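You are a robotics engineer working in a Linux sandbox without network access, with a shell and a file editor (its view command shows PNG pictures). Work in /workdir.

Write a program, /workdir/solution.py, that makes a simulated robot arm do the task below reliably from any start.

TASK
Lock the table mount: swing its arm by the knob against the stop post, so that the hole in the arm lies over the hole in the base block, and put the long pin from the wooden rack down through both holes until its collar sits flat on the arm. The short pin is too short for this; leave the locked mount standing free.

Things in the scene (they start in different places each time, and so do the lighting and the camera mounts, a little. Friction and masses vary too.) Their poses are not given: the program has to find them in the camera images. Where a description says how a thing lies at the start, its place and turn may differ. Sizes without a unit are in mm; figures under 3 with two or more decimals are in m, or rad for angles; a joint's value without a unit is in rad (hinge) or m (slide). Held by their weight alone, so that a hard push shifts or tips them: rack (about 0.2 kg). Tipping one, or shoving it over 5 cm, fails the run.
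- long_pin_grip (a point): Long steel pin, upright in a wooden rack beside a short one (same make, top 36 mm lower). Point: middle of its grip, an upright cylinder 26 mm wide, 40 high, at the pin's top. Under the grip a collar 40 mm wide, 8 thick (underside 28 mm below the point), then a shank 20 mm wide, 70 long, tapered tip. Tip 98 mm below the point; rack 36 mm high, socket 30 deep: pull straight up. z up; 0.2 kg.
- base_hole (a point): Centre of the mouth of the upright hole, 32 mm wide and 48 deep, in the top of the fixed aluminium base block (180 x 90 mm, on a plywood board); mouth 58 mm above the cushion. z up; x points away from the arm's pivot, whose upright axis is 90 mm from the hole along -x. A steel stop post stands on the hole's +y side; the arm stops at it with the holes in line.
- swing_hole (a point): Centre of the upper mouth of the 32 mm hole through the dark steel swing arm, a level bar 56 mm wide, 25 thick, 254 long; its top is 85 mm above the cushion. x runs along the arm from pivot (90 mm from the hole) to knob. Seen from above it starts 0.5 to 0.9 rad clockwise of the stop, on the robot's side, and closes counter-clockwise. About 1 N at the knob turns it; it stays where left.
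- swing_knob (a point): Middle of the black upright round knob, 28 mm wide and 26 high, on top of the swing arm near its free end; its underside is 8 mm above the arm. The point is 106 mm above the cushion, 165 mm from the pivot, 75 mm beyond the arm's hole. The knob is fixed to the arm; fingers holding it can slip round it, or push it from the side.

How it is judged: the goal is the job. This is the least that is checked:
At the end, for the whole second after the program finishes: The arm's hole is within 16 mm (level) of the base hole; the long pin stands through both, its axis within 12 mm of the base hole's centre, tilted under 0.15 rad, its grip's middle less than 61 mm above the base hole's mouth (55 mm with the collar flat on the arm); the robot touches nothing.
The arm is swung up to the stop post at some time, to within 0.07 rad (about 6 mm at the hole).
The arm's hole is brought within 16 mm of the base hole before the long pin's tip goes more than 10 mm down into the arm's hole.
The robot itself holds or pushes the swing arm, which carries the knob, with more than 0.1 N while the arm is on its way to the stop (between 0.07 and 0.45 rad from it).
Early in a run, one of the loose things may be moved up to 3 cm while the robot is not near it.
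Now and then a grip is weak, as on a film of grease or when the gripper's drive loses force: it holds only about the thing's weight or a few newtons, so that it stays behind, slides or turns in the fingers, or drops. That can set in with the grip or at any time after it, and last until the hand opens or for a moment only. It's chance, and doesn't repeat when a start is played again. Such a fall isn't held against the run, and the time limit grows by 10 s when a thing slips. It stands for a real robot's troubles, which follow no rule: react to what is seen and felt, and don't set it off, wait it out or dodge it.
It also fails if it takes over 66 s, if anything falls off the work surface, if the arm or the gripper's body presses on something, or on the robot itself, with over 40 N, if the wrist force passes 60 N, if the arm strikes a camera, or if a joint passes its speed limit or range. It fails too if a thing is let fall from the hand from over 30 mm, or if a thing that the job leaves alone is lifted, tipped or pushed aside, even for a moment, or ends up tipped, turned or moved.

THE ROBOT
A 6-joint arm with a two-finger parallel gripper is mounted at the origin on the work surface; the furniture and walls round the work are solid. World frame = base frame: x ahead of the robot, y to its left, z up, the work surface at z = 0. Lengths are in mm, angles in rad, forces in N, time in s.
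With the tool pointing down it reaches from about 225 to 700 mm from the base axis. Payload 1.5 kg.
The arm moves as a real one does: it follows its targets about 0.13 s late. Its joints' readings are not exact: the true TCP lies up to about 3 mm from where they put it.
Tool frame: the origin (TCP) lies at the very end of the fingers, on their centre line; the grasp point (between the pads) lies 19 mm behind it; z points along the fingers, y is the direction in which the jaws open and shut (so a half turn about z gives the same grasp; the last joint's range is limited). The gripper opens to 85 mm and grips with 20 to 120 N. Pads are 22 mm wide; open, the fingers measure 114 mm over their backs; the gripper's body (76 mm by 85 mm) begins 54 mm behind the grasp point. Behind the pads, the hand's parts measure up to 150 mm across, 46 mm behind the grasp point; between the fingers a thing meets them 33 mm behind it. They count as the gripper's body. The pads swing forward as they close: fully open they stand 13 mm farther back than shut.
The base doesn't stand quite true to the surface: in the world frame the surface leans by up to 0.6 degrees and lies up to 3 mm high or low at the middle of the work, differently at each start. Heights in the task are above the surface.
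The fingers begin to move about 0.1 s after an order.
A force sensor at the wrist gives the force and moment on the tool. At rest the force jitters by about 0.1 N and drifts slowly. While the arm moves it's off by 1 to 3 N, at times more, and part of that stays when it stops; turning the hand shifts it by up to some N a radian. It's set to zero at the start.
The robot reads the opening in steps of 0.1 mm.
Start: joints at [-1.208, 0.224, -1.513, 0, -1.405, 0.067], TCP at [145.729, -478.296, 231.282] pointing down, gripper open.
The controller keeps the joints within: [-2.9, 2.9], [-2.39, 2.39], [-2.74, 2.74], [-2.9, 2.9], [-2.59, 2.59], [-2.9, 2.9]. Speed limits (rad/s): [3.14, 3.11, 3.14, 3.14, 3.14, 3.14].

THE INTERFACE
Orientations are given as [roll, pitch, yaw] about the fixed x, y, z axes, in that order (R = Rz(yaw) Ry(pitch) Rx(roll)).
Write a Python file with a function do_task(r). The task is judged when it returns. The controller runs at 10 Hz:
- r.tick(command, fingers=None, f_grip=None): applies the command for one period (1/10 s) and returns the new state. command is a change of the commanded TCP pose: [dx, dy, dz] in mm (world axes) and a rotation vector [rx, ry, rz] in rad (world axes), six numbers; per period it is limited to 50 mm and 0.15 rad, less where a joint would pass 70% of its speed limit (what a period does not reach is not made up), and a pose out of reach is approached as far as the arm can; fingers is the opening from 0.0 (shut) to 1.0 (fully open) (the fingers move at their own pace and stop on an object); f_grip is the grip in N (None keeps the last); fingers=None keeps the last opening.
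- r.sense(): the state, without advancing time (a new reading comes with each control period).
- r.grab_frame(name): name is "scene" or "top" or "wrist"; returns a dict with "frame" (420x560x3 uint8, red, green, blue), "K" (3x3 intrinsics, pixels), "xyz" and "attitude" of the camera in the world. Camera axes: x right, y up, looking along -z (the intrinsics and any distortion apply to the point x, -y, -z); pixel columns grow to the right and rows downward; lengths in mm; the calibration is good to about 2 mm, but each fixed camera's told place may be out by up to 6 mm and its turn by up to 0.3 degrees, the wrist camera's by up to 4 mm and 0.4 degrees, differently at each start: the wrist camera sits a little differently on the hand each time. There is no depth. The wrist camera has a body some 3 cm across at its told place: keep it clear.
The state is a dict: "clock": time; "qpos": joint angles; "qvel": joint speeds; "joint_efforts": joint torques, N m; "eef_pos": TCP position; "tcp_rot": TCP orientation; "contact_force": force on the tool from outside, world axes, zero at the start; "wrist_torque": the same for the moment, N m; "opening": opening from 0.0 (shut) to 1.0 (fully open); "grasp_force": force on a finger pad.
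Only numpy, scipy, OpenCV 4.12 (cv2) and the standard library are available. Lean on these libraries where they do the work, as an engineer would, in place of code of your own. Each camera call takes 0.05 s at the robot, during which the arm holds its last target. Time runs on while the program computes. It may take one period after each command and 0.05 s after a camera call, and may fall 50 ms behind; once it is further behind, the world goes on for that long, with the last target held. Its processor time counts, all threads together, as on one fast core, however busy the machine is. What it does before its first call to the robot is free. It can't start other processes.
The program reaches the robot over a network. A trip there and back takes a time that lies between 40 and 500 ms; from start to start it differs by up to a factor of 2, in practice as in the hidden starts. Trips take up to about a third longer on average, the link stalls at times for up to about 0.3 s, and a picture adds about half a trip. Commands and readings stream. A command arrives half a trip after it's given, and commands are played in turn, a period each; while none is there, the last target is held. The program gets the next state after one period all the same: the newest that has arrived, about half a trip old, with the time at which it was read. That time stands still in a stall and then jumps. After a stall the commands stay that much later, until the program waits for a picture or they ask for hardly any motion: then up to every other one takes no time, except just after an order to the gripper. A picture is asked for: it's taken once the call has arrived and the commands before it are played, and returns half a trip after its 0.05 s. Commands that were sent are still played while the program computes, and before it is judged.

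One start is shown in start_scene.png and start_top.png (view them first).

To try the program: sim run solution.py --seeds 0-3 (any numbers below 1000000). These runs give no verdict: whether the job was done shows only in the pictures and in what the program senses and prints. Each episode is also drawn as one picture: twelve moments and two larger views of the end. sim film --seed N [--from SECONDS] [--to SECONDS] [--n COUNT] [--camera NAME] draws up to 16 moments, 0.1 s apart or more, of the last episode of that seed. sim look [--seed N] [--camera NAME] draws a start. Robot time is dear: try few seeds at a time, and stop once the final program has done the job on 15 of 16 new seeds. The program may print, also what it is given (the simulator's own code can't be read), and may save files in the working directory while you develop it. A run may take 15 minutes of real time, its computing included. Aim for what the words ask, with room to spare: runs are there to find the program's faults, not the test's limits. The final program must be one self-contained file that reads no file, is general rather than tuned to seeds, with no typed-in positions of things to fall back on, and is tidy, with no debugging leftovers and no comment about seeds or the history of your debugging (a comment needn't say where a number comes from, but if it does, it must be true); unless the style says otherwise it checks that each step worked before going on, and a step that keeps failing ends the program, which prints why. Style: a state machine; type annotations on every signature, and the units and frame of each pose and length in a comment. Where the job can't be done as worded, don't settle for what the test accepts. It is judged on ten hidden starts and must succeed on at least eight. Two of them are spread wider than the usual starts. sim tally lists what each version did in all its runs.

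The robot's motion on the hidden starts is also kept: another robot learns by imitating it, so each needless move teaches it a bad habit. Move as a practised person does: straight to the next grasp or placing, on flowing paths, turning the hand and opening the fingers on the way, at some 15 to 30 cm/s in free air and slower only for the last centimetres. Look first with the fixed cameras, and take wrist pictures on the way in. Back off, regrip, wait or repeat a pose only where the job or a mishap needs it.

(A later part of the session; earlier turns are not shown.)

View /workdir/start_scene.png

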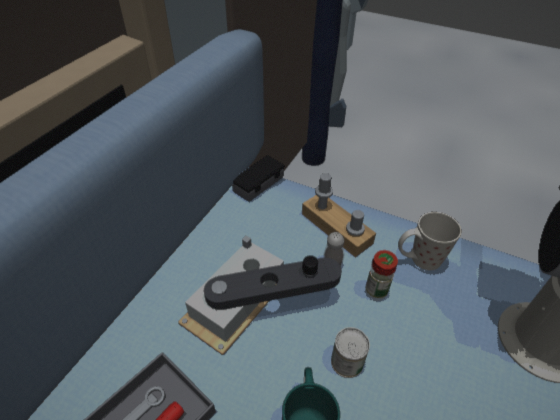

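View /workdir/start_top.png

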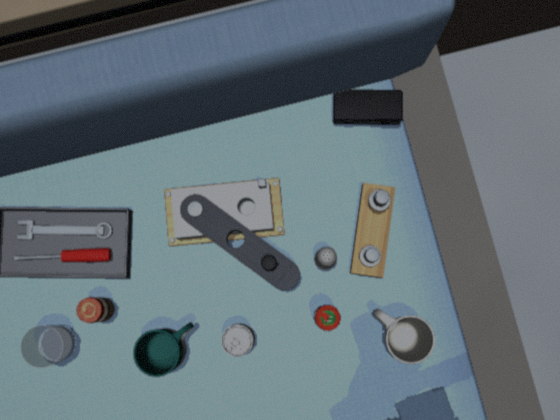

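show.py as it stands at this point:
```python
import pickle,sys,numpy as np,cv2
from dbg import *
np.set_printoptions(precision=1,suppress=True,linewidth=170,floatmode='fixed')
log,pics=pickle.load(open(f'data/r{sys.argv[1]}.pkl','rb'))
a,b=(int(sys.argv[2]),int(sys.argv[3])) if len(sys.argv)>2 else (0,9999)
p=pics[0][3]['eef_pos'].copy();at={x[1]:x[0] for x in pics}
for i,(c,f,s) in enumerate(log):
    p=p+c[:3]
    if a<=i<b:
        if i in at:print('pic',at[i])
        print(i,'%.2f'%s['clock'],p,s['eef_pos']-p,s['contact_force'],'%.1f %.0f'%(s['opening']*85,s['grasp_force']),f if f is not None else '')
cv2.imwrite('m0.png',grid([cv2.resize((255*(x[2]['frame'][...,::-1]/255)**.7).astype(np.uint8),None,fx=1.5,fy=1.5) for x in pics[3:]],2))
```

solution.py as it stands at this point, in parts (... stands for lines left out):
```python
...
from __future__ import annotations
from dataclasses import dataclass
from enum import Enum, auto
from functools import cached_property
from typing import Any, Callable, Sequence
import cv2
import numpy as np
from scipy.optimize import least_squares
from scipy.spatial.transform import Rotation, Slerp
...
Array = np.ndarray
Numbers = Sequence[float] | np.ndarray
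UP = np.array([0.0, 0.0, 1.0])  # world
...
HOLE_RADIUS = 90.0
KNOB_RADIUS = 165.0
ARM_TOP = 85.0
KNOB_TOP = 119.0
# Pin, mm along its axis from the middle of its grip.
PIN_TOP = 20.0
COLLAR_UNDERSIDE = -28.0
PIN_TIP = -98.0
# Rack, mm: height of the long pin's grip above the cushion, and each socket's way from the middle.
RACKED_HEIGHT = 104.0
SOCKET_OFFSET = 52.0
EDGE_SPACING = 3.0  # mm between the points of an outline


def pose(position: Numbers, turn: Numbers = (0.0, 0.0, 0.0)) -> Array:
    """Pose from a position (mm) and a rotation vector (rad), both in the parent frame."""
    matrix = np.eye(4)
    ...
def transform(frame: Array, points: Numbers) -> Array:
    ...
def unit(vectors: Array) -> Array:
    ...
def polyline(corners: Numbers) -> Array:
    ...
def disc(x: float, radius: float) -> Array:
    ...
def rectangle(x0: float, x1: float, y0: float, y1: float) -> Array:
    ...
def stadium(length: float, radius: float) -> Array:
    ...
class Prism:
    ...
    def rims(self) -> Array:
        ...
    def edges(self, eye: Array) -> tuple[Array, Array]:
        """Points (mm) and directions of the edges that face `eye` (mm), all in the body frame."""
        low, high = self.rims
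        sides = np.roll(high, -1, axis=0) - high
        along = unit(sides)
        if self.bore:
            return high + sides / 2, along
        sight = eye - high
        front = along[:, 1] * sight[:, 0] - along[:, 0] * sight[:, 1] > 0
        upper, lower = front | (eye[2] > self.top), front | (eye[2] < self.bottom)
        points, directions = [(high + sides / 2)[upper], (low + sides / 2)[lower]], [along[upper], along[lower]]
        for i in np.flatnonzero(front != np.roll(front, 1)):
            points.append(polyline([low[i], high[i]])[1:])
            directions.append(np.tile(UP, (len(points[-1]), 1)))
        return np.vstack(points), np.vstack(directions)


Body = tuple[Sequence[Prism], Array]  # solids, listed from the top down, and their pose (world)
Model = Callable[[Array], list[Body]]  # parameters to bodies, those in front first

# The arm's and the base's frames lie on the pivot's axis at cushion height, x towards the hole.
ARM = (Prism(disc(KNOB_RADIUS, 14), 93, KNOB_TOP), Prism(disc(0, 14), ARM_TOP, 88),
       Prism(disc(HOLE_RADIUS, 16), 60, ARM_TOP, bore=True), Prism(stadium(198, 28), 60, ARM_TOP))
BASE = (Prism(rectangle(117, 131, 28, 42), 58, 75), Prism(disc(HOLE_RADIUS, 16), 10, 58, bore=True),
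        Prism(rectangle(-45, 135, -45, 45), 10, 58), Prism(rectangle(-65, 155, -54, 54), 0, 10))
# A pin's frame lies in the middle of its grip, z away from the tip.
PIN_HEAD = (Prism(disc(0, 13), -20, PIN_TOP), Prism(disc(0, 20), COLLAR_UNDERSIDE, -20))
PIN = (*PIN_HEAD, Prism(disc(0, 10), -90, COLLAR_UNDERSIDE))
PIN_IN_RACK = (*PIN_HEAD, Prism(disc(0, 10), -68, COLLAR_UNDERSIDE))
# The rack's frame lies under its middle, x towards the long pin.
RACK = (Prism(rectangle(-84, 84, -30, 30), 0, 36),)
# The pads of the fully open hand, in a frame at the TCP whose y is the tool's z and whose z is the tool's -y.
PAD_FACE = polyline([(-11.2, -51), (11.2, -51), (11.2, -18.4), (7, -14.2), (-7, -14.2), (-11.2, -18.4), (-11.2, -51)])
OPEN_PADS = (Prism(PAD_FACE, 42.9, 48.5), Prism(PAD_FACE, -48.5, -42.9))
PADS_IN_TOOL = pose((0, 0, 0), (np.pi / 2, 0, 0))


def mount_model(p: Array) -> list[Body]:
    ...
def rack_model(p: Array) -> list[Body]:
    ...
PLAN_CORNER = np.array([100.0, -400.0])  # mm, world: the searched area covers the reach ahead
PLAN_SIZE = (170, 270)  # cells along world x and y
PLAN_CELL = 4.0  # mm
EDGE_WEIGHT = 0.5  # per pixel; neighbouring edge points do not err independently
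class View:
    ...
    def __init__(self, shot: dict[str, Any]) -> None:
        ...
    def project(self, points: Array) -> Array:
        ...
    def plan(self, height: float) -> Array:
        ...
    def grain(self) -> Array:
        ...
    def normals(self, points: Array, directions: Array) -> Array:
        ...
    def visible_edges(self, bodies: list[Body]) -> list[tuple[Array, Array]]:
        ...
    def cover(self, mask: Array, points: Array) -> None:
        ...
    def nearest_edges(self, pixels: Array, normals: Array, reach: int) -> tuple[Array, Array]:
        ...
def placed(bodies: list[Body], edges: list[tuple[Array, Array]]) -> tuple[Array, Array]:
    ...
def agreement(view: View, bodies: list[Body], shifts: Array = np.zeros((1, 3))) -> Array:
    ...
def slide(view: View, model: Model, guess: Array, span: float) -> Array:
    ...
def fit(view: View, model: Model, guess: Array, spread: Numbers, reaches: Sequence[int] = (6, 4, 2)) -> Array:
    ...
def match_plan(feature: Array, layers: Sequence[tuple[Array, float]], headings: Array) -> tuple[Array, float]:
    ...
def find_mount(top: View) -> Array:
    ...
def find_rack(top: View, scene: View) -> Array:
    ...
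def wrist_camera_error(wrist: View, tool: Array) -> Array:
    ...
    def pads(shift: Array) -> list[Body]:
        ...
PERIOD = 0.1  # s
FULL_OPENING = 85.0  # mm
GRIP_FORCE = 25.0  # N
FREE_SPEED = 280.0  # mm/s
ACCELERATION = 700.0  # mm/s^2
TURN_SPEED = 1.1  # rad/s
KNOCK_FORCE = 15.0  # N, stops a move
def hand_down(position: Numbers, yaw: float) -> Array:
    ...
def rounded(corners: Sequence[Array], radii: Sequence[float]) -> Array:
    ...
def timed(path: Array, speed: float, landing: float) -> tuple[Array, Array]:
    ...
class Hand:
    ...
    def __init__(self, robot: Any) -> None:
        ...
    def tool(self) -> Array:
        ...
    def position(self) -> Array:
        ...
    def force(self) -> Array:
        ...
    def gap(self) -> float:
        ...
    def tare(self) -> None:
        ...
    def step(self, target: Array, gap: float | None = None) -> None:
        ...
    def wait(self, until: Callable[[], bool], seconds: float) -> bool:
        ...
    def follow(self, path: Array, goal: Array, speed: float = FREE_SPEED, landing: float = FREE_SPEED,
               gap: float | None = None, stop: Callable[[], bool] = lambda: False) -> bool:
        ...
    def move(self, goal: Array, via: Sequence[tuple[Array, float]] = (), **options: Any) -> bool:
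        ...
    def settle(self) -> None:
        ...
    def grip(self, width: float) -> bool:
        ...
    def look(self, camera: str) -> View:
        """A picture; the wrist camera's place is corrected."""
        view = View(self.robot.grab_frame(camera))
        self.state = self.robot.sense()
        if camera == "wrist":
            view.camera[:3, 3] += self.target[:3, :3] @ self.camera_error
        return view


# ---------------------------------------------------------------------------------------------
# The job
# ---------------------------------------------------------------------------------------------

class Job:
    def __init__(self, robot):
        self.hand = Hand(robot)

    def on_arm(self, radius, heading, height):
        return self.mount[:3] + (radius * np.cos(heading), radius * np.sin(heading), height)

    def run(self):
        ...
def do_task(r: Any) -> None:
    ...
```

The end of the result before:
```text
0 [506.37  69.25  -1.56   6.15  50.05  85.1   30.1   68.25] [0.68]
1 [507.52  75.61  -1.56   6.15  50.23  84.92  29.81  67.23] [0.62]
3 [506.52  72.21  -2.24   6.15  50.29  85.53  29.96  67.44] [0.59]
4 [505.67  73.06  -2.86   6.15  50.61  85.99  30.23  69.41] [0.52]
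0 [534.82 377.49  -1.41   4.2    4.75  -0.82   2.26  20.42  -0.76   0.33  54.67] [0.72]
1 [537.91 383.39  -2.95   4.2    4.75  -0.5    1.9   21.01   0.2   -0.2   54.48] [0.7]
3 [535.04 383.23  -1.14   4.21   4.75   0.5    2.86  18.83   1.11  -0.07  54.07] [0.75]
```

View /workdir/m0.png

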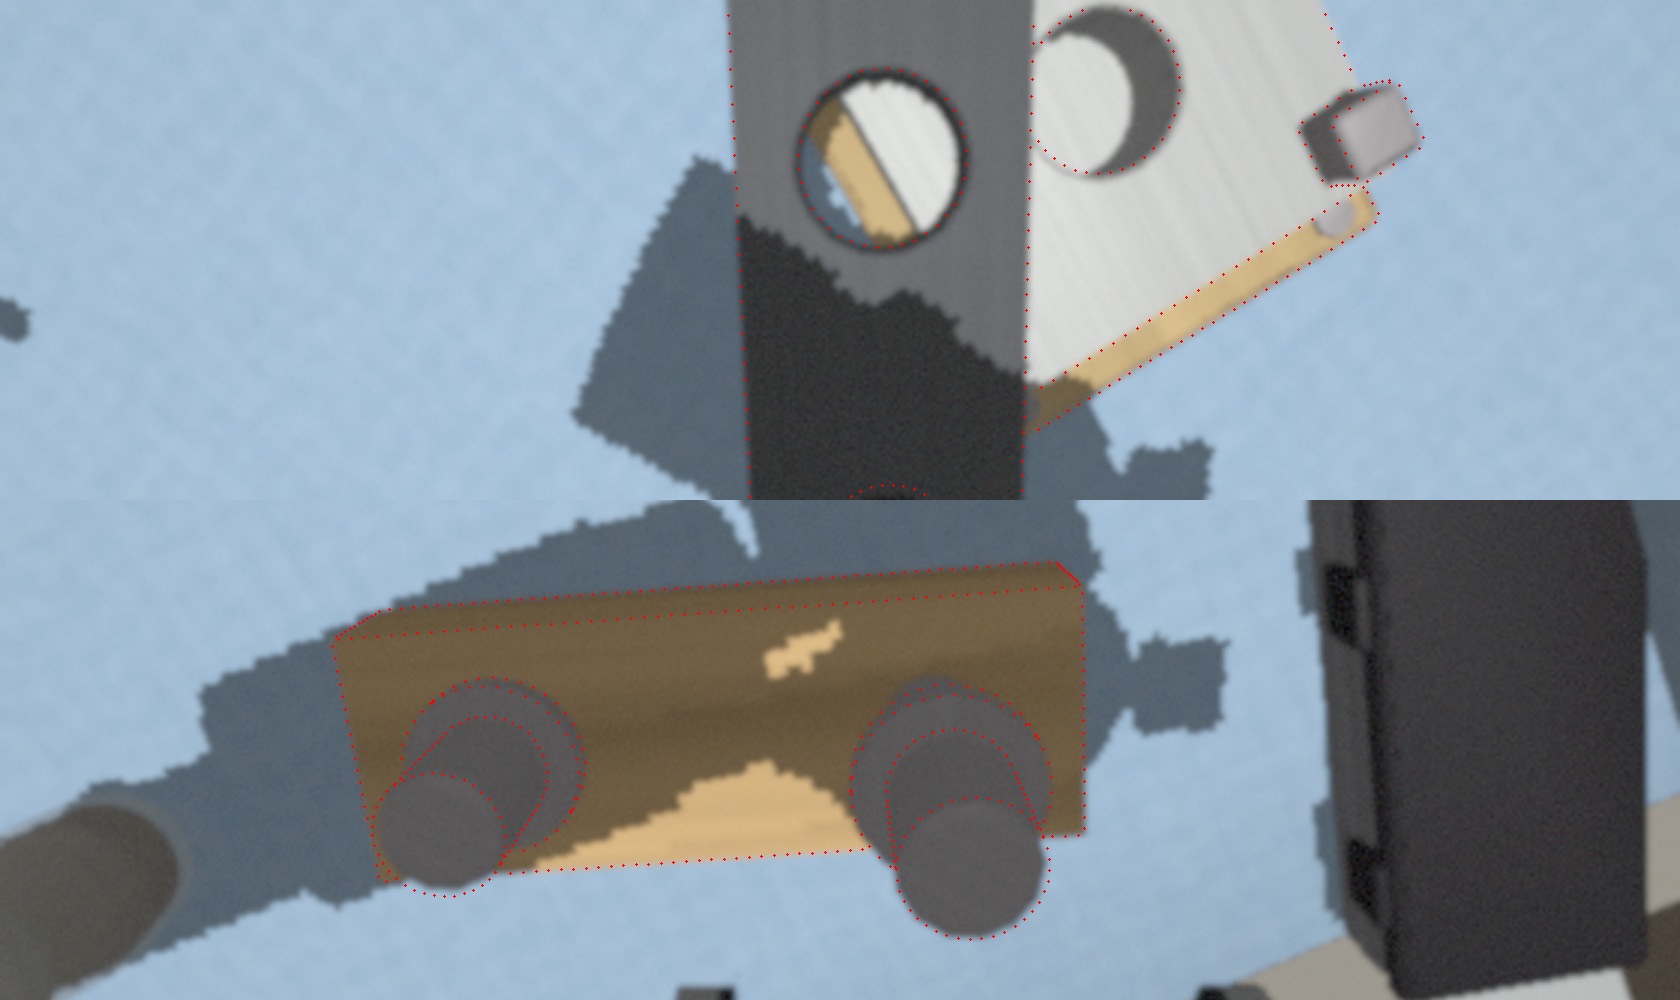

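```bash
cd /workdir; python3 - <<'E'
s=open('vis.py').read()
s=s.replace("SOCKET_OFFSET = 52.0","SOCKET_OFFSET = 50.0").replace("rectangle(-84, 84, -30, 30)","rectangle(-85, 85, -30, 30)")
s=s.replace("rectangle(117, 131, 28, 42), 58, 75","rectangle(117, 131, 30, 44), 58, 78").replace("-65, 155, -54, 54","-65, 155, -55, 55")
open('vis.py','w').write(s)
s=open('mot.py').read()
s=s[:s.index("class Job:")]
s=s.replace('''        view = View(self.robot.grab_frame(camera))
        self.state = self.robot.sense()
        if camera == "wrist":
            view.camera[:3, 3] += self.target[:3, :3] @ self.camera_error
        return view
''','''        view = View(self.robot.grab_frame(camera))
        self.state = self.robot.sense()
        if camera == "wrist":
            view.camera[:3, 3] += self.target[:3, :3] @ self.camera_error
        return view
''')
open('mot.py','w').write(s)
E
cat > job.py <<'E'
class Job:
    def __init__(self, robot):
        self.hand = Hand(robot)

    def on_arm(self, radius, heading, height):
        return self.mount[:3] + (radius * np.cos(heading), radius * np.sin(heading), height)

    def run(self):
        h = self.hand
        top, scene, wrist = h.look("top"), h.look("scene"), h.look("wrist")
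        self.mount, self.rack = find_mount(top), find_rack(top, scene)
        h.camera_error = wrist_camera_error(wrist, h.tool)
        print('top', self.mount, self.rack, h.camera_error)
        goal = hand_down(self.on_arm(KNOB_RADIUS, self.mount[3], 195), self.mount[3] + np.pi)
        mid = (h.position + goal[:3, 3]) / 2
        mid[:2] = unit(mid[:2]) * 450; mid[2] = 260
        assert h.move(goal, [(mid, 1000)], gap=55)
        v = h.look("wrist"); h.tare()
        self.mount = fit(v, mount_model, slide(v, mount_model, self.mount, 20), (4, 4, 3, .02, .02))
        print('wrist', self.mount, agreement(v, mount_model(self.mount)))
        k = fit(v, rack_model, slide(v, rack_model, self.rack, 44), (4, 4, 3, .05))
        print('rack', k, agreement(v, rack_model(k)), [np.linalg.norm(b[1][:2,3]-self.mount[:2]) for b in rack_model(k)[:2]])
        m = self.mount
        goal = hand_down(self.on_arm(KNOB_RADIUS, m[3], 96), m[3] + np.pi)
        assert h.move(goal, [(goal[:3, 3] + 50 * UP, 30)], landing=90)
        h.step(h.target, 30.5); h.wait(lambda: h.gap < 36, 1)
        arc = np.array([self.on_arm(KNOB_RADIUS, a, 96) for a in np.linspace(m[3], m[4], 40)])
        assert h.follow(arc, hand_down(arc[-1], m[4] + np.pi), speed=130, landing=50)
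        a = m[4]
        t = np.array([-np.sin(a), np.cos(a), 0])
        while a < m[4] + .05 and h.force @ t > -4:
            a += .6 / 165
            h.step(hand_down(self.on_arm(KNOB_RADIUS, a, 96), m[4] + np.pi))
        print('stop', a - m[4], h.force)
        h.step(h.target, 55); h.wait(lambda: h.gap > 33, 1.5)
        pin = rack_model(self.rack)[0][1][:3, 3]
        goal = hand_down(pin + 70 * UP, m[4] + np.pi)
        assert h.move(goal, [(h.position + 75 * UP, 45)])
        v = h.look("wrist"); h.tare()
        self.rack = fit(v, rack_model, slide(v, rack_model, self.rack, 44), (4, 4, 3, .05))
        print('rack', self.rack, agreement(v, rack_model(self.rack)))
        pin = rack_model(self.rack)[0][1][:3, 3]
        pm = lambda p: [(PIN_IN_RACK, pose(p[:3], (p[3], p[4], 0)))]
        p = fit(v, pm, np.r_[pin, 0, 0], (3, 3, .3, .03, .03)); print('pin', pin, p, agreement(v, pm(p)))
        goal = hand_down(p[:3] - 13 * UP, m[4] + np.pi)
        assert h.move(goal, [(goal[:3, 3] + 55 * UP, 15)], landing=90)
        print(h.grip(26), h.gap)
        goal = hand_down(self.on_arm(HOLE_RADIUS, m[4], 205), m[4] + np.pi)
        up = h.position; up[2] = 235
        assert h.move(goal, [(up, 70), (goal[:3, 3] + 30 * UP, 40)])
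        v = h.look("wrist"); h.tare()
        m[3] = m[4]
        self.mount = fit(v, mount_model, m, (4, 4, 3, .02, .02)); m = self.mount
        print('wrist', self.mount, agreement(v, mount_model(self.mount)), h.gap)
        assert h.gap > 20
        goal = hand_down(self.on_arm(HOLE_RADIUS, m[3], 85 + 15 + 2), m[4] + np.pi)
        assert h.move(goal, [(goal[:3, 3] + 92 * UP, 8)], speed=120, landing=50)
        for i in range(12):
            if h.force[2] > 4: break
            h.step(pose(-.6 * UP) @ h.target)
        print('seat', i, h.force)
        h.step(h.target, 55); h.wait(lambda: h.gap > 33, 1.5)
        h.move(pose(70 * UP) @ h.target)
        h.look("wrist")


def do_task(r: Any) -> None:
    Job(r).run()
E
cat > mk.sh <<'E'
cat vis.py mot.py job.py > solution.py; cat solution.py wrap.py > dev.py
E
sh mk.sh; sim run dev.py --seeds 3;  sim run dev.py --seeds 0; sim run dev.py --seeds 30
```

```text
seed 3: ran (15.67 s, 0.25 s of it while the program computed)
  peaks (forces smoothed over 0.04 s; joint_speed as a share of its limit): {'wrist_N': 8.25, 'joint_speed': 0.29}
  printed:
    top [534.639 377.379   0.      4.203   4.746] [506.249  69.335  -0.      6.153] [-1.082 -0.76   1.393]
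    wrist [533.895 382.679  -2.07    4.206   4.749] [0.739]
    rack [505.169  73.2    -1.842   6.151] [0.591] [np.float64(316.7563775052874), np.float64(312.8411676608585)]
    stop 0.02181818181818329 [-5.308  0.195  0.293]
    rack [505.737  72.71   -1.3     6.154] [0.513]
    pin [555.321  66.271 102.7  ] [555.035  65.788 102.698   0.003  -0.006] [0.385]
    True 25.131733021077284
    wrist [534.414 381.373  -1.81    4.746   4.751] [0.463] 25.131733021077284
    seat 3 [-0.616  0.208  4.725]
    /workdir/data/r49345.pkl
seed 3 drawn, picture: /workdir/pics/film_4_3.png
1 run
seed 0: ran (16.18 s, 0.25 s of it while the program computed)
  peaks (forces smoothed over 0.04 s; joint_speed as a share of its limit): {'wrist_N': 9.43, 'joint_speed': 0.32}
  printed:
    top [493.79  337.48    0.      3.709   4.535] [443.214  69.748   0.      0.163] [ 1.23  -1.934  0.699]
    wrist [487.285 338.255   3.105   3.718   4.535] [0.706]
    rack [438.092  68.301  -0.251   0.174] [0.744] [np.float64(261.27848348110274), np.float64(295.50688638084495)]
    stop 0.03636363636363882 [-5.351 -0.245  1.991]
    rack [439.031  67.569   2.868   0.174] [0.568]
    pin [488.28   76.204 106.868] [488.7    76.065 106.862   0.03    0.005] [0.351]
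    True 25.131733021077284
    wrist [487.389 335.902   4.383   4.546   4.543] [0.513] 25.131733021077284
    seat 6 [-1.224 -0.467  6.077]
    /workdir/data/r32258.pkl
seed 0 drawn, picture: /workdir/pics/film_5_0.png
1 run
seed 30: stopped at 11.41 s: the program stopped with an error, or used up its computing time (11.41 s, 0.25 s of it while the program computed)
  peaks (forces smoothed over 0.04 s; joint_speed as a share of its limit): {'wrist_N': 9.76, 'joint_speed': 0.31}
  printed:
    Traceback (most recent call last):
      File "/workdir/dev.py", line 564, in do_task
        try: _do(w)
             ~~~^^^
      File "/workdir/dev.py", line 550, in do_task
        Job(r).run()
        ~~~~~~~~~~^^
      File "/workdir/dev.py", line 537, in run
        assert h.gap > 20
               ^^^^^^^^^^
    AssertionError
    top [472.578 345.424  -0.      3.931   4.746] [429.614  93.023  -0.      0.512] [ 1.522 -0.648 -1.589]
    wrist [477.035 351.381  -3.245   3.938   4.751] [0.731]
    rack [434.973  97.031  -2.538   0.51 ] [0.658] [np.float64(229.94351772547427), np.float64(291.63825876973)]
    stop 0.025454545454547173 [-6.304  0.214  1.08 ]
    rack [438.121  95.091   0.026   0.482] [0.32]
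    pin [482.419 118.279 104.026] [483.87  117.547 104.027  -0.001   0.   ] [0.117]
    False 19.100117096018735
    wrist [477.893 349.268  -1.891   4.746   4.752] [0.588] 18.99959016393443
    /workdir/data/r36042.pkl
seed 30 drawn, picture: /workdir/pics/film_6_30.png
1 run
```

View /workdir/pics/film_5_0.png

```bash
cd /workdir; python3 show.py 32258 40 140; cp m0.png m1.png; python3 show.py 36042 40 100
```

View /workdir/m1.png

View /workdir/m0.png

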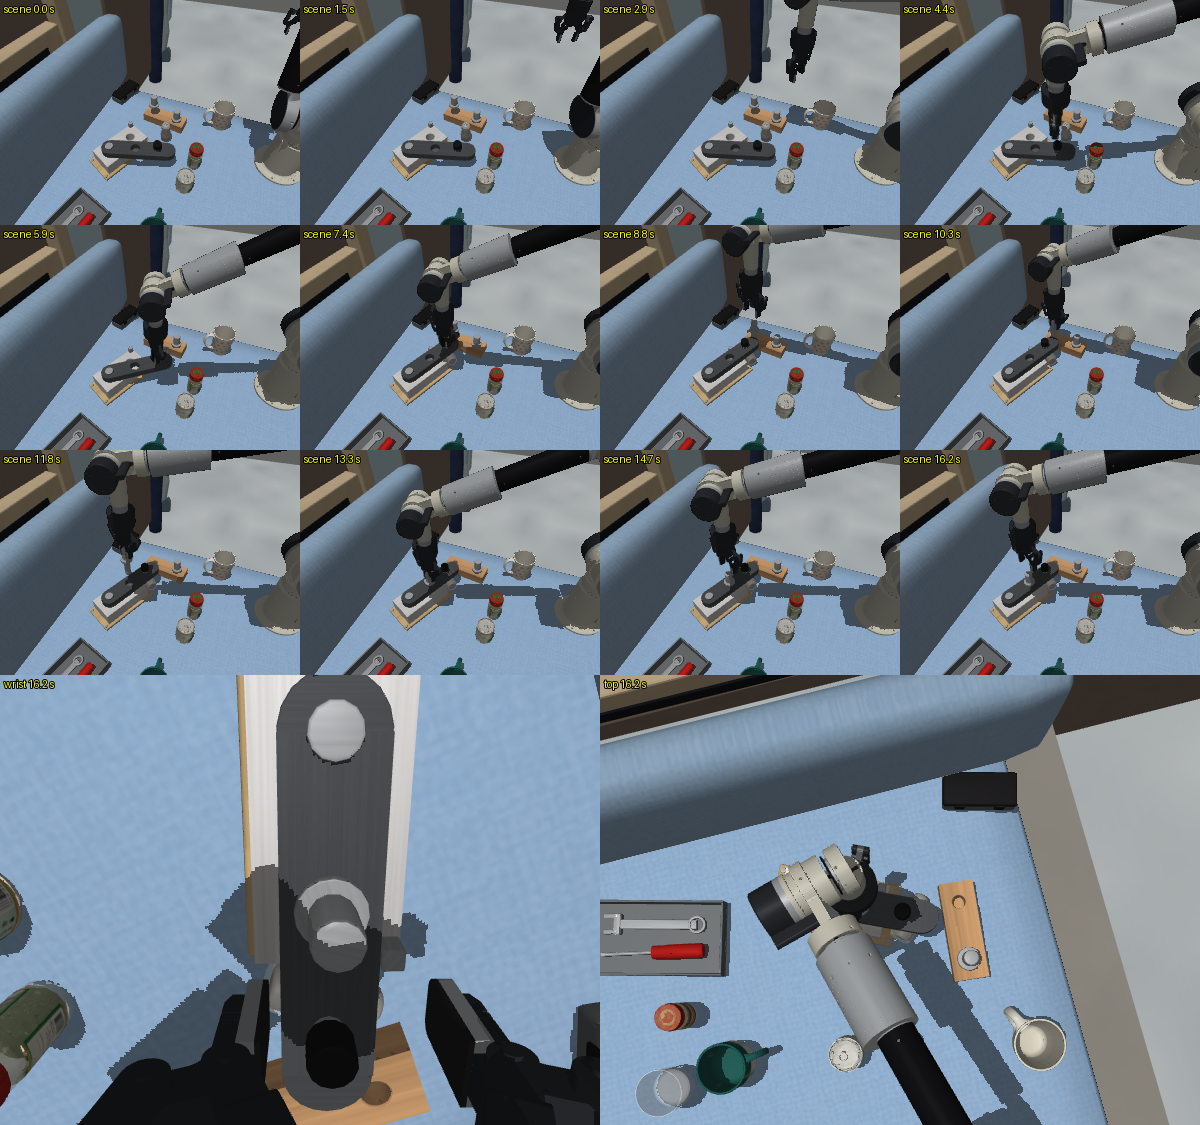

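```text
40 4.83 [349.0 248.3  99.1] [ 1.0  0.5 12.2] [-0.8 -0.8 -0.7] 55.0 0 
41 4.93 [349.0 248.3  99.1] [0.7 0.2 4.6] [-0.5 -0.2 -0.3] 55.0 0 0.3588235294117647
42 5.04 [349.0 248.3  99.1] [0.4 0.0 1.4] [-1.1 -1.0 -0.5] 49.2 0 
43 5.13 [349.0 248.3  99.1] [0.5 0.1 1.1] [-1.1 -0.8 -0.2] 35.6 0 
44 5.23 [350.8 245.6  99.1] [-1.4  2.8  1.0] [-1.0 -0.9  0.1] 30.5 0 
45 5.33 [356.4 237.8  99.1] [-7.2 10.5  0.8] [-1.1 -0.6 -0.3] 30.5 0 
46 5.43 [364.4 228.2  99.1] [-13.2  17.1   0.8] [-1.9  0.4 -0.2] 30.5 1 
47 5.53 [373.1 219.2  99.1] [-16.7  18.2   0.4] [-1.0  0.6  1.5] 30.5 1 
48 5.63 [382.4 210.9  99.1] [-20.0  16.1  -1.4] [-2.4  0.9  0.4] 30.5 1 
49 5.73 [392.4 203.3  99.1] [-21.6  14.6  -2.2] [-2.0 -1.4  1.4] 30.5 1 
50 5.83 [402.9 196.5  99.1] [-22.2  13.5  -2.3] [-2.4 -1.8 -0.3] 30.5 1 
51 5.93 [413.8 190.5  99.1] [-22.6  12.5  -2.3] [-2.4 -1.0  1.2] 30.5 1 
52 6.04 [425.2 185.4  99.1] [-22.4  10.6  -2.3] [-2.1 -1.7  0.3] 30.5 1 
53 6.14 [437.0 181.1  99.1] [-23.0   9.2  -2.3] [-3.3 -1.4  0.1] 30.5 1 
54 6.23 [445.8 178.6  99.1] [-21.3   7.3  -2.3] [-3.5 -2.4  0.1] 30.5 1 
55 6.33 [450.6 177.4  99.1] [-15.1   4.8  -2.3] [-2.9 -2.5  1.0] 30.5 1 
56 6.43 [455.3 176.4  99.1] [-11.8   3.5  -2.4] [-2.3 -1.9  0.2] 30.5 1 
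57 6.54 [458.2 175.8  99.1] [-9.2  2.6 -2.5] [-2.6 -2.7  0.3] 30.5 1 
58 6.63 [458.8 175.7  99.1] [-6.1  1.9 -2.4] [-2.0 -1.5 -1.2] 30.5 1 
59 6.74 [459.4 175.6  99.1] [-3.2  1.2 -1.6] [-1.5 -1.1 -0.9] 30.5 0 
60 6.83 [460.0 175.5  99.1] [-2.2  0.7 -0.6] [-1.6 -1.0 -0.9] 30.5 0 
61 6.93 [460.6 175.4  99.1] [-1.6  0.3 -0.0] [-1.6 -0.6 -0.6] 30.5 0 
62 7.03 [461.2 175.3  99.1] [-1.2  0.0  0.3] [-1.5 -1.0 -0.9] 30.5 0 
63 7.13 [461.8 175.2  99.1] [-1.0 -0.2  0.4] [-1.8 -0.6 -0.7] 30.5 0 
64 7.23 [462.4 175.1  99.1] [-1.0 -0.3  0.5] [-1.6 -0.5 -1.0] 30.5 0 
65 7.33 [463.0 175.1  99.1] [-0.9 -0.4  0.5] [-1.6 -1.0 -1.1] 30.5 0 
66 7.44 [463.6 175.0  99.1] [-1.4 -0.3  0.5] [-4.4 -0.3  0.5] 30.5 2 
67 7.53 [464.2 174.9  99.1] [-2.0 -0.2  0.4] [-6.7 -0.4  2.2] 30.6 3 
68 7.63 [464.2 174.9  99.1] [-2.0 -0.2  0.4] [-8.7 -0.2  3.7] 30.6 4 0.6470588235294118
69 7.73 [464.2 174.9  99.1] [-1.5 -0.3  0.5] [-0.8 -0.4 -0.2] 35.2 0 
70 7.83 [464.2 174.9 102.4] [-0.8 -0.5 -2.5] [-0.5 -1.1 -0.0] 49.9 0 
71 7.93 [464.2 174.9 112.2] [ -0.4  -0.4 -12.0] [-0.7 -0.8 -0.2] 55.0 0 
72 8.03 [464.2 174.9 128.6] [ -0.0  -0.2 -26.3] [-0.5 -1.0 -1.3] 55.0 0 
73 8.13 [464.9 172.3 148.3] [ -1.5   2.0 -34.4] [-1.2 -1.6 -0.8] 55.0 0 
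74 8.23 [467.5 163.5 163.4] [ -3.1  10.5 -31.5] [-0.9 -0.9  0.5] 55.0 0 
75 8.33 [471.8 148.8 171.8] [ -5.5  21.4 -21.6] [-0.6 -2.1  1.0] 55.0 0 
76 8.43 [477.9 128.1 174.0] [ -8.3  32.2 -10.0] [-1.5 -1.3  0.5] 55.0 0 
77 8.54 [484.3 106.2 174.0] [-9.5 36.2 -2.2] [-0.7 -0.8  0.0] 55.0 0 
78 8.63 [488.9  90.5 174.0] [-8.8 33.1 -0.2] [-0.4 -2.7 -1.1] 55.0 0 
79 8.73 [491.6  81.0 174.0] [-5.9 22.7  1.3] [ 0.4 -1.4  0.5] 55.0 0 
80 8.83 [492.5  77.9 174.0] [-2.5 11.3  3.0] [-0.7 -1.6 -0.4] 55.0 0 
pic wrist
81 9.07 [492.1  77.7 171.2] [0.6 0.5 4.3] [-1.0 -1.6 -0.1] 55.0 0 
82 9.17 [490.8  77.1 162.8] [ 1.8  1.0 12.0] [-0.7 -1.3 -0.1] 55.0 0 
83 9.28 [489.3  76.3 148.8] [ 4.2  2.0 22.8] [-0.3 -1.2  1.4] 55.0 0 
84 9.37 [488.7  76.1 129.8] [ 3.3  1.6 31.1] [-0.7 -1.1  0.5] 55.0 0 
85 9.45 [488.7  76.1 114.2] [ 1.5  0.8 33.1] [-0.7 -1.2  1.0] 55.0 0 
86 9.57 [488.7  76.1 104.2] [ 0.4  0.3 22.9] [-0.2 -1.6 -0.4] 55.0 0 
87 9.67 [488.7  76.1  96.7] [-0.2  0.1 18.2] [-0.6 -1.7  0.4] 55.0 0 
88 9.77 [488.7  76.1  93.9] [ 0.5 -0.1 12.3] [-0.7 -1.0  0.0] 55.0 0 
89 9.87 [488.7  76.1  93.9] [ 0.1 -0.2  4.8] [-0.9 -1.3 -0.4] 55.0 0 0.0
90 9.97 [488.7  76.1  93.9] [-0.1 -0.3  1.2] [-1.2 -1.3 -0.5] 53.6 0 
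91 10.07 [488.7  76.1  93.9] [ 0.2 -0.3  0.8] [-0.7 -1.3 -0.0] 39.4 0 
92 10.17 [488.7  76.1  93.9] [ 0.4 -0.2  0.9] [-1.6 -1.6  4.4] 25.1 29 
93 10.27 [488.7  76.1  97.2] [ 0.4 -0.2 -2.4] [-0.9 -1.3  4.6] 25.1 28 
94 10.38 [488.7  76.1 106.9] [  0.4  -0.2 -12.2] [-0.8 -1.4  4.8] 25.1 28 
95 10.47 [488.7  76.1 123.2] [ -0.6  -0.4 -28.2] [-0.0 -0.7 -3.3] 25.1 28 
96 10.57 [488.7  76.1 146.0] [ -4.0  -1.2 -42.8] [-0.4 -1.8 -2.8] 25.1 28 
97 10.67 [488.7  76.3 172.9] [ -2.9  -1.2 -53.2] [ 0.3 -2.1 -1.1] 25.1 28 
98 10.77 [488.2  81.6 198.8] [ -1.7  -6.3 -56.6] [-1.6 -2.1 -1.8] 25.1 28 
99 10.87 [486.9  93.9 218.2] [  0.1 -18.5 -50.1] [-1.8 -2.4 -2.1] 25.1 28 
100 10.97 [485.0 113.6 230.7] [  2.6 -34.4 -37.2] [-0.0 -1.8 -1.6] 25.1 28 
101 11.07 [482.4 139.4 236.0] [  4.6 -48.6 -22.6] [ 0.1 -2.1 -1.8] 25.1 28 
102 11.17 [479.7 166.3 236.6] [  5.7 -56.5 -10.1] [-1.8 -1.3 -2.1] 25.1 28 
103 11.28 [477.1 193.2 237.1] [  6.1 -56.6  -1.2] [-1.3 -1.4 -0.1] 25.1 28 
104 11.37 [474.5 218.8 237.1] [  6.3 -57.9   1.0] [-0.9 -2.0 -1.7] 25.1 28 
105 11.47 [472.6 237.6 231.8] [  5.4 -50.1   6.5] [-0.7 -1.7 -3.3] 25.1 28 
106 11.57 [471.7 247.3 220.8] [  3.9 -33.2  16.5] [-0.4 -0.7 -1.2] 25.1 28 
107 11.67 [471.5 249.5 211.4] [  0.9 -19.3  21.0] [-1.2 -1.5 -0.6] 25.1 28 
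108 11.78 [471.4 249.7 208.1] [ 1.4 -6.6 15.1] [-0.7 -1.0 -1.4] 25.1 28 
pic wrist
109 12.03 [471.8 248.9 205.1] [ 0.2 -0.4  4.8] [-0.7 -1.6 -2.2] 25.1 28 
110 12.12 [472.4 247.4 195.9] [-0.0  1.4 12.7] [-0.3 -1.4 -1.4] 25.1 28 
111 12.22 [472.5 247.2 184.6] [ 0.0  1.7 18.7] [-0.6 -1.3 -0.8] 25.1 28 
112 12.33 [472.5 247.2 173.2] [-0.5  1.4 18.9] [-0.5 -0.8 -1.1] 25.1 28 
113 12.43 [472.5 247.2 161.8] [-0.8  1.2 19.5] [-1.2 -0.7 -1.9] 25.1 28 
114 12.53 [472.5 247.2 150.5] [-0.8  1.2 19.3] [-0.9 -0.3 -1.8] 25.1 28 
115 12.62 [472.5 247.2 139.1] [-0.6  0.9 19.5] [-0.8 -1.1 -1.8] 25.1 28 
116 12.72 [472.5 247.2 127.7] [-0.3  0.4 20.2] [-0.7 -1.5 -1.4] 25.1 28 
117 12.83 [472.5 247.2 118.9] [ 0.0  0.1 17.1] [-1.2 -1.2 -1.3] 25.1 28 
118 12.93 [472.5 247.2 114.0] [-0.1 -0.3 12.2] [-0.5 -1.8 -2.3] 25.1 28 
119 13.03 [472.5 247.2 109.3] [-0.2 -0.5  8.5] [-0.5 -1.6 -1.9] 25.1 28 
120 13.13 [472.5 247.2 106.4] [ 0.1 -0.4  6.7] [-0.7 -1.3 -1.5] 25.1 28 
121 13.22 [472.5 247.2 105.8] [ 0.2 -0.4  3.7] [-0.8 -1.4 -1.9] 25.1 28 
122 13.32 [472.5 247.2 105.2] [ 0.1 -0.4  1.9] [-0.7 -1.6 -2.0] 25.1 28 
123 13.43 [472.5 247.2 104.6] [ 0.2 -0.4  1.7] [-0.8 -1.1 -1.6] 25.1 28 
124 13.53 [472.5 247.2 104.0] [ 0.3 -0.3  1.9] [-1.0 -1.1 -1.7] 25.1 28 
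125 13.62 [472.5 247.2 103.4] [ 0.3 -0.4  1.8] [-1.0 -1.3 -1.9] 25.1 28 
126 13.72 [472.5 247.2 102.8] [ 0.3 -0.4  2.1] [-1.4 -2.1  3.9] 25.1 28 
127 13.83 [472.5 247.2 102.8] [ 0.6 -0.1  2.1] [-1.9 -1.9  4.3] 25.1 28 0.6470588235294118
128 13.93 [472.5 247.2 102.8] [ 0.7 -0.1  1.6] [-0.7 -1.5  0.5] 29.8 0 
129 14.03 [472.5 247.2 102.8] [ 0.2 -0.4  0.4] [-1.0 -1.3  0.1] 44.5 0 
130 14.12 [472.5 247.2 105.6] [ 0.1 -0.5 -2.7] [-0.8 -1.1  0.0] 54.9 0 
131 14.23 [472.5 247.2 114.2] [  0.1  -0.5 -11.2] [-0.8 -1.2  0.1] 55.0 0 
132 14.32 [472.5 247.2 128.5] [ -1.6  -1.5 -25.2] [-0.7 -1.1 -1.1] 55.0 0 
133 14.43 [472.5 247.2 147.1] [ -2.9  -2.3 -33.6] [-1.0 -1.0 -1.9] 55.0 0 
134 14.53 [472.5 247.2 161.3] [ -1.1  -1.2 -29.7] [-0.2 -0.7  0.4] 55.0 0 
135 14.62 [472.5 247.2 169.9] [ -0.4  -0.7 -22.3] [-0.8 -1.6  0.1] 55.0 0 
136 14.72 [472.5 247.2 172.8] [ -0.1  -0.6 -11.8] [-0.8 -1.9  0.5] 55.0 0 
40 4.85 [361.7 233.4  92.8] [1.1 0.4 9.1] [ 0.1 -0.5 -0.6] 55.0 0 
41 4.95 [361.7 233.4  92.8] [0.6 0.0 3.2] [ 0.2  0.3 -0.2] 55.0 0 0.3588235294117647
42 5.05 [361.7 233.4  92.8] [ 0.4 -0.1  1.2] [ 0.0 -0.0 -0.3] 49.2 0 
43 5.15 [361.7 233.4  92.8] [0.5 0.0 1.0] [ 0.0 -0.2 -0.1] 34.4 0 
44 5.24 [364.0 231.2  92.8] [-1.9  2.2  0.9] [-0.1 -0.2 -0.1] 30.5 0 
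45 5.35 [371.2 224.8  92.8] [-9.1  8.5  0.8] [-0.4  0.1 -0.3] 30.5 0 
46 5.44 [381.0 217.2  92.8] [-17.5  12.9  -0.5] [0.3 1.2 1.4] 30.5 0 
47 5.55 [391.4 210.4  92.8] [-21.3  12.3  -2.1] [-1.9  0.5 -0.2] 30.5 1 
48 5.65 [402.2 204.3  92.8] [-22.0  11.7  -2.3] [-1.6 -1.0 -0.4] 30.5 1 
49 5.74 [413.5 199.1  92.8] [-23.0  11.3  -2.3] [-2.0 -1.0  0.0] 30.5 1 
50 5.85 [425.2 194.8  92.8] [-22.8   9.3  -2.3] [-2.5 -1.1  0.3] 30.5 1 
51 5.95 [437.1 191.3  92.8] [-23.4   7.8  -2.2] [-1.3 -0.3  0.5] 30.5 1 
52 6.04 [449.3 188.7  92.8] [-24.8   6.6  -2.2] [-2.2 -1.7  0.5] 30.5 1 
53 6.14 [461.6 187.1  92.8] [-25.0   5.1  -2.2] [-1.5 -1.3  0.8] 30.5 1 
54 6.24 [470.7 186.5  92.8] [-21.9   3.4  -2.2] [-1.1 -2.4 -0.7] 30.5 1 
55 6.35 [475.6 186.4  92.8] [-14.6   2.1  -2.3] [-0.8 -1.7  0.2] 30.5 1 
56 6.44 [480.4 186.4  92.8] [-12.2   1.5  -2.4] [-2.1 -1.0  1.3] 30.5 1 
57 6.55 [483.4 186.5  92.8] [-9.5  1.2 -2.5] [-1.9 -1.3  1.9] 30.5 1 
58 6.65 [484.0 186.5  92.8] [-5.9  1.1 -2.4] [-1.9 -0.8 -2.0] 30.5 1 
59 6.74 [484.6 186.6  92.8] [-3.5  0.9 -1.7] [-1.3 -0.4 -1.9] 30.5 1 
60 6.85 [485.2 186.6  92.8] [-2.1  0.4 -0.7] [-1.4 -0.0 -1.6] 30.5 1 
61 6.95 [485.8 186.6  92.8] [-1.5  0.0  0.0] [-1.6  0.3 -1.4] 30.5 1 
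62 7.05 [486.4 186.7  92.8] [-1.2 -0.2  0.3] [-1.6  0.0 -1.8] 30.5 1 
63 7.15 [487.0 186.7  92.8] [-1.8 -0.3  0.2] [-4.7  0.6 -0.1] 30.5 2 
64 7.25 [487.6 186.7  92.8] [-2.4 -0.3  0.2] [-7.2  0.5  1.4] 30.6 4 
65 7.35 [487.6 186.7  92.8] [-2.3 -0.3  0.1] [-9.1  0.4  2.8] 30.6 5 0.6470588235294118
66 7.45 [487.6 186.7  92.8] [-1.6 -0.3  0.4] [0.3 0.3 0.0] 36.4 0 
67 7.54 [487.6 186.7  96.0] [-0.8 -0.3 -2.4] [ 0.1 -0.3 -0.1] 49.9 0 
68 7.65 [487.6 186.7 105.9] [ -0.3  -0.2 -11.9] [-0.0 -0.0 -0.4] 55.0 0 
69 7.75 [487.6 186.7 122.3] [ -0.1  -0.1 -25.5] [-0.3 -0.0 -1.5] 55.0 0 
70 7.85 [487.1 184.3 141.6] [ -0.2   2.0 -32.9] [ 0.3 -0.5 -0.8] 55.0 0 
71 7.94 [485.5 176.6 156.4] [  2.0   9.4 -31.1] [-0.8  0.5 -0.4] 55.0 0 
72 8.05 [482.8 164.0 166.3] [  4.4  18.1 -21.6] [ 0.2 -0.3  0.7] 55.0 0 
73 8.14 [479.2 146.3 171.3] [  6.8  27.7 -13.6] [ 0.1 -0.6  0.7] 55.0 0 
74 8.25 [475.9 130.3 172.8] [ 9.5 29.3 -2.5] [ 0.2 -0.1  0.7] 55.0 0 
75 8.35 [473.9 120.7 173.7] [ 6.6 21.4  0.1] [-0.3 -0.6  0.6] 55.0 0 
76 8.45 [473.2 117.5 174.0] [ 3.1 10.1  0.4] [ 0.2 -0.7  0.3] 55.0 0 
pic wrist
77 8.68 [474.3 117.5 171.2] [-0.6 -0.2  3.6] [ 0.3 -0.2 -0.0] 55.0 0 
78 8.77 [477.4 117.5 162.9] [-4.0 -0.3 11.7] [-0.1 -0.1  0.1] 55.0 0 
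79 8.88 [481.9 117.5 148.7] [-6.9 -0.1 22.9] [-0.6 -0.6  0.5] 55.0 0 
80 8.97 [483.9 117.6 128.8] [-4.3  0.1 31.4] [1.3 0.2 0.1] 55.0 0 
81 9.07 [483.9 117.6 112.4] [-1.2 -0.0 30.1] [-1.0 -0.9 -0.9] 55.0 0 
82 9.18 [483.9 117.6 101.8] [-0.7 -0.3 22.0] [-0.5 -0.3 -0.5] 55.0 0 
83 9.28 [483.9 117.6  94.0] [-1.0 -0.5 15.5] [ 0.2 -0.6 -0.4] 55.0 0 
84 9.37 [483.9 117.6  91.0] [-0.5 -0.4  9.6] [-0.0  0.3 -0.4] 55.0 0 
85 9.47 [483.9 117.6  91.0] [-0.4 -0.3  3.0] [-0.3 -0.4 -0.5] 55.0 0 0.0
86 9.57 [483.9 117.6  91.0] [-0.2 -0.3  1.0] [ 0.1 -0.6 -0.4] 48.0 0 
87 9.67 [483.9 117.6  91.0] [ 0.2 -0.2  1.0] [ 0.1 -0.3  0.4] 34.4 0 
88 9.78 [483.9 117.6  91.0] [ 0.4 -0.2  1.0] [ 2.3 -0.5  2.7] 19.1 22 
89 9.88 [483.9 117.6  94.4] [ 0.6 -0.4 -2.3] [ 0.7 -0.4  2.9] 19.1 21 
90 9.97 [483.9 117.6 104.2] [  0.6  -0.4 -12.1] [ 0.7 -0.3  2.8] 19.1 21 
91 10.07 [483.9 117.6 120.6] [ -2.0  -1.2 -27.5] [ 0.8  0.1 -4.6] 19.1 21 
92 10.18 [483.9 117.6 143.6] [ -3.9  -1.8 -38.0] [-0.4 -1.0 -1.7] 19.0 21 
93 10.28 [483.9 117.7 170.7] [ -2.5  -1.4 -44.7] [ 0.0  0.7 -2.1] 19.0 21 
94 10.37 [483.8 122.3 196.5] [ -2.0  -5.9 -48.3] [-0.3 -0.2 -2.2] 19.0 21 
95 10.47 [483.5 133.9 215.9] [ -0.7 -17.1 -41.2] [-0.8 -2.1 -0.8] 19.0 21 
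96 10.57 [483.0 152.4 228.2] [  0.6 -29.2 -27.8] [-0.7 -2.0 -1.5] 19.0 21 
97 10.68 [482.5 177.2 233.2] [  1.4 -40.1 -15.5] [-1.1 -1.5 -1.9] 19.0 21 
98 10.77 [481.8 204.3 233.0] [  2.1 -48.5  -3.3] [ 0.3 -2.4 -2.9] 19.0 21 
99 10.88 [481.2 230.3 232.0] [  2.4 -47.3   2.6] [-1.1 -0.3 -1.1] 19.0 21
```

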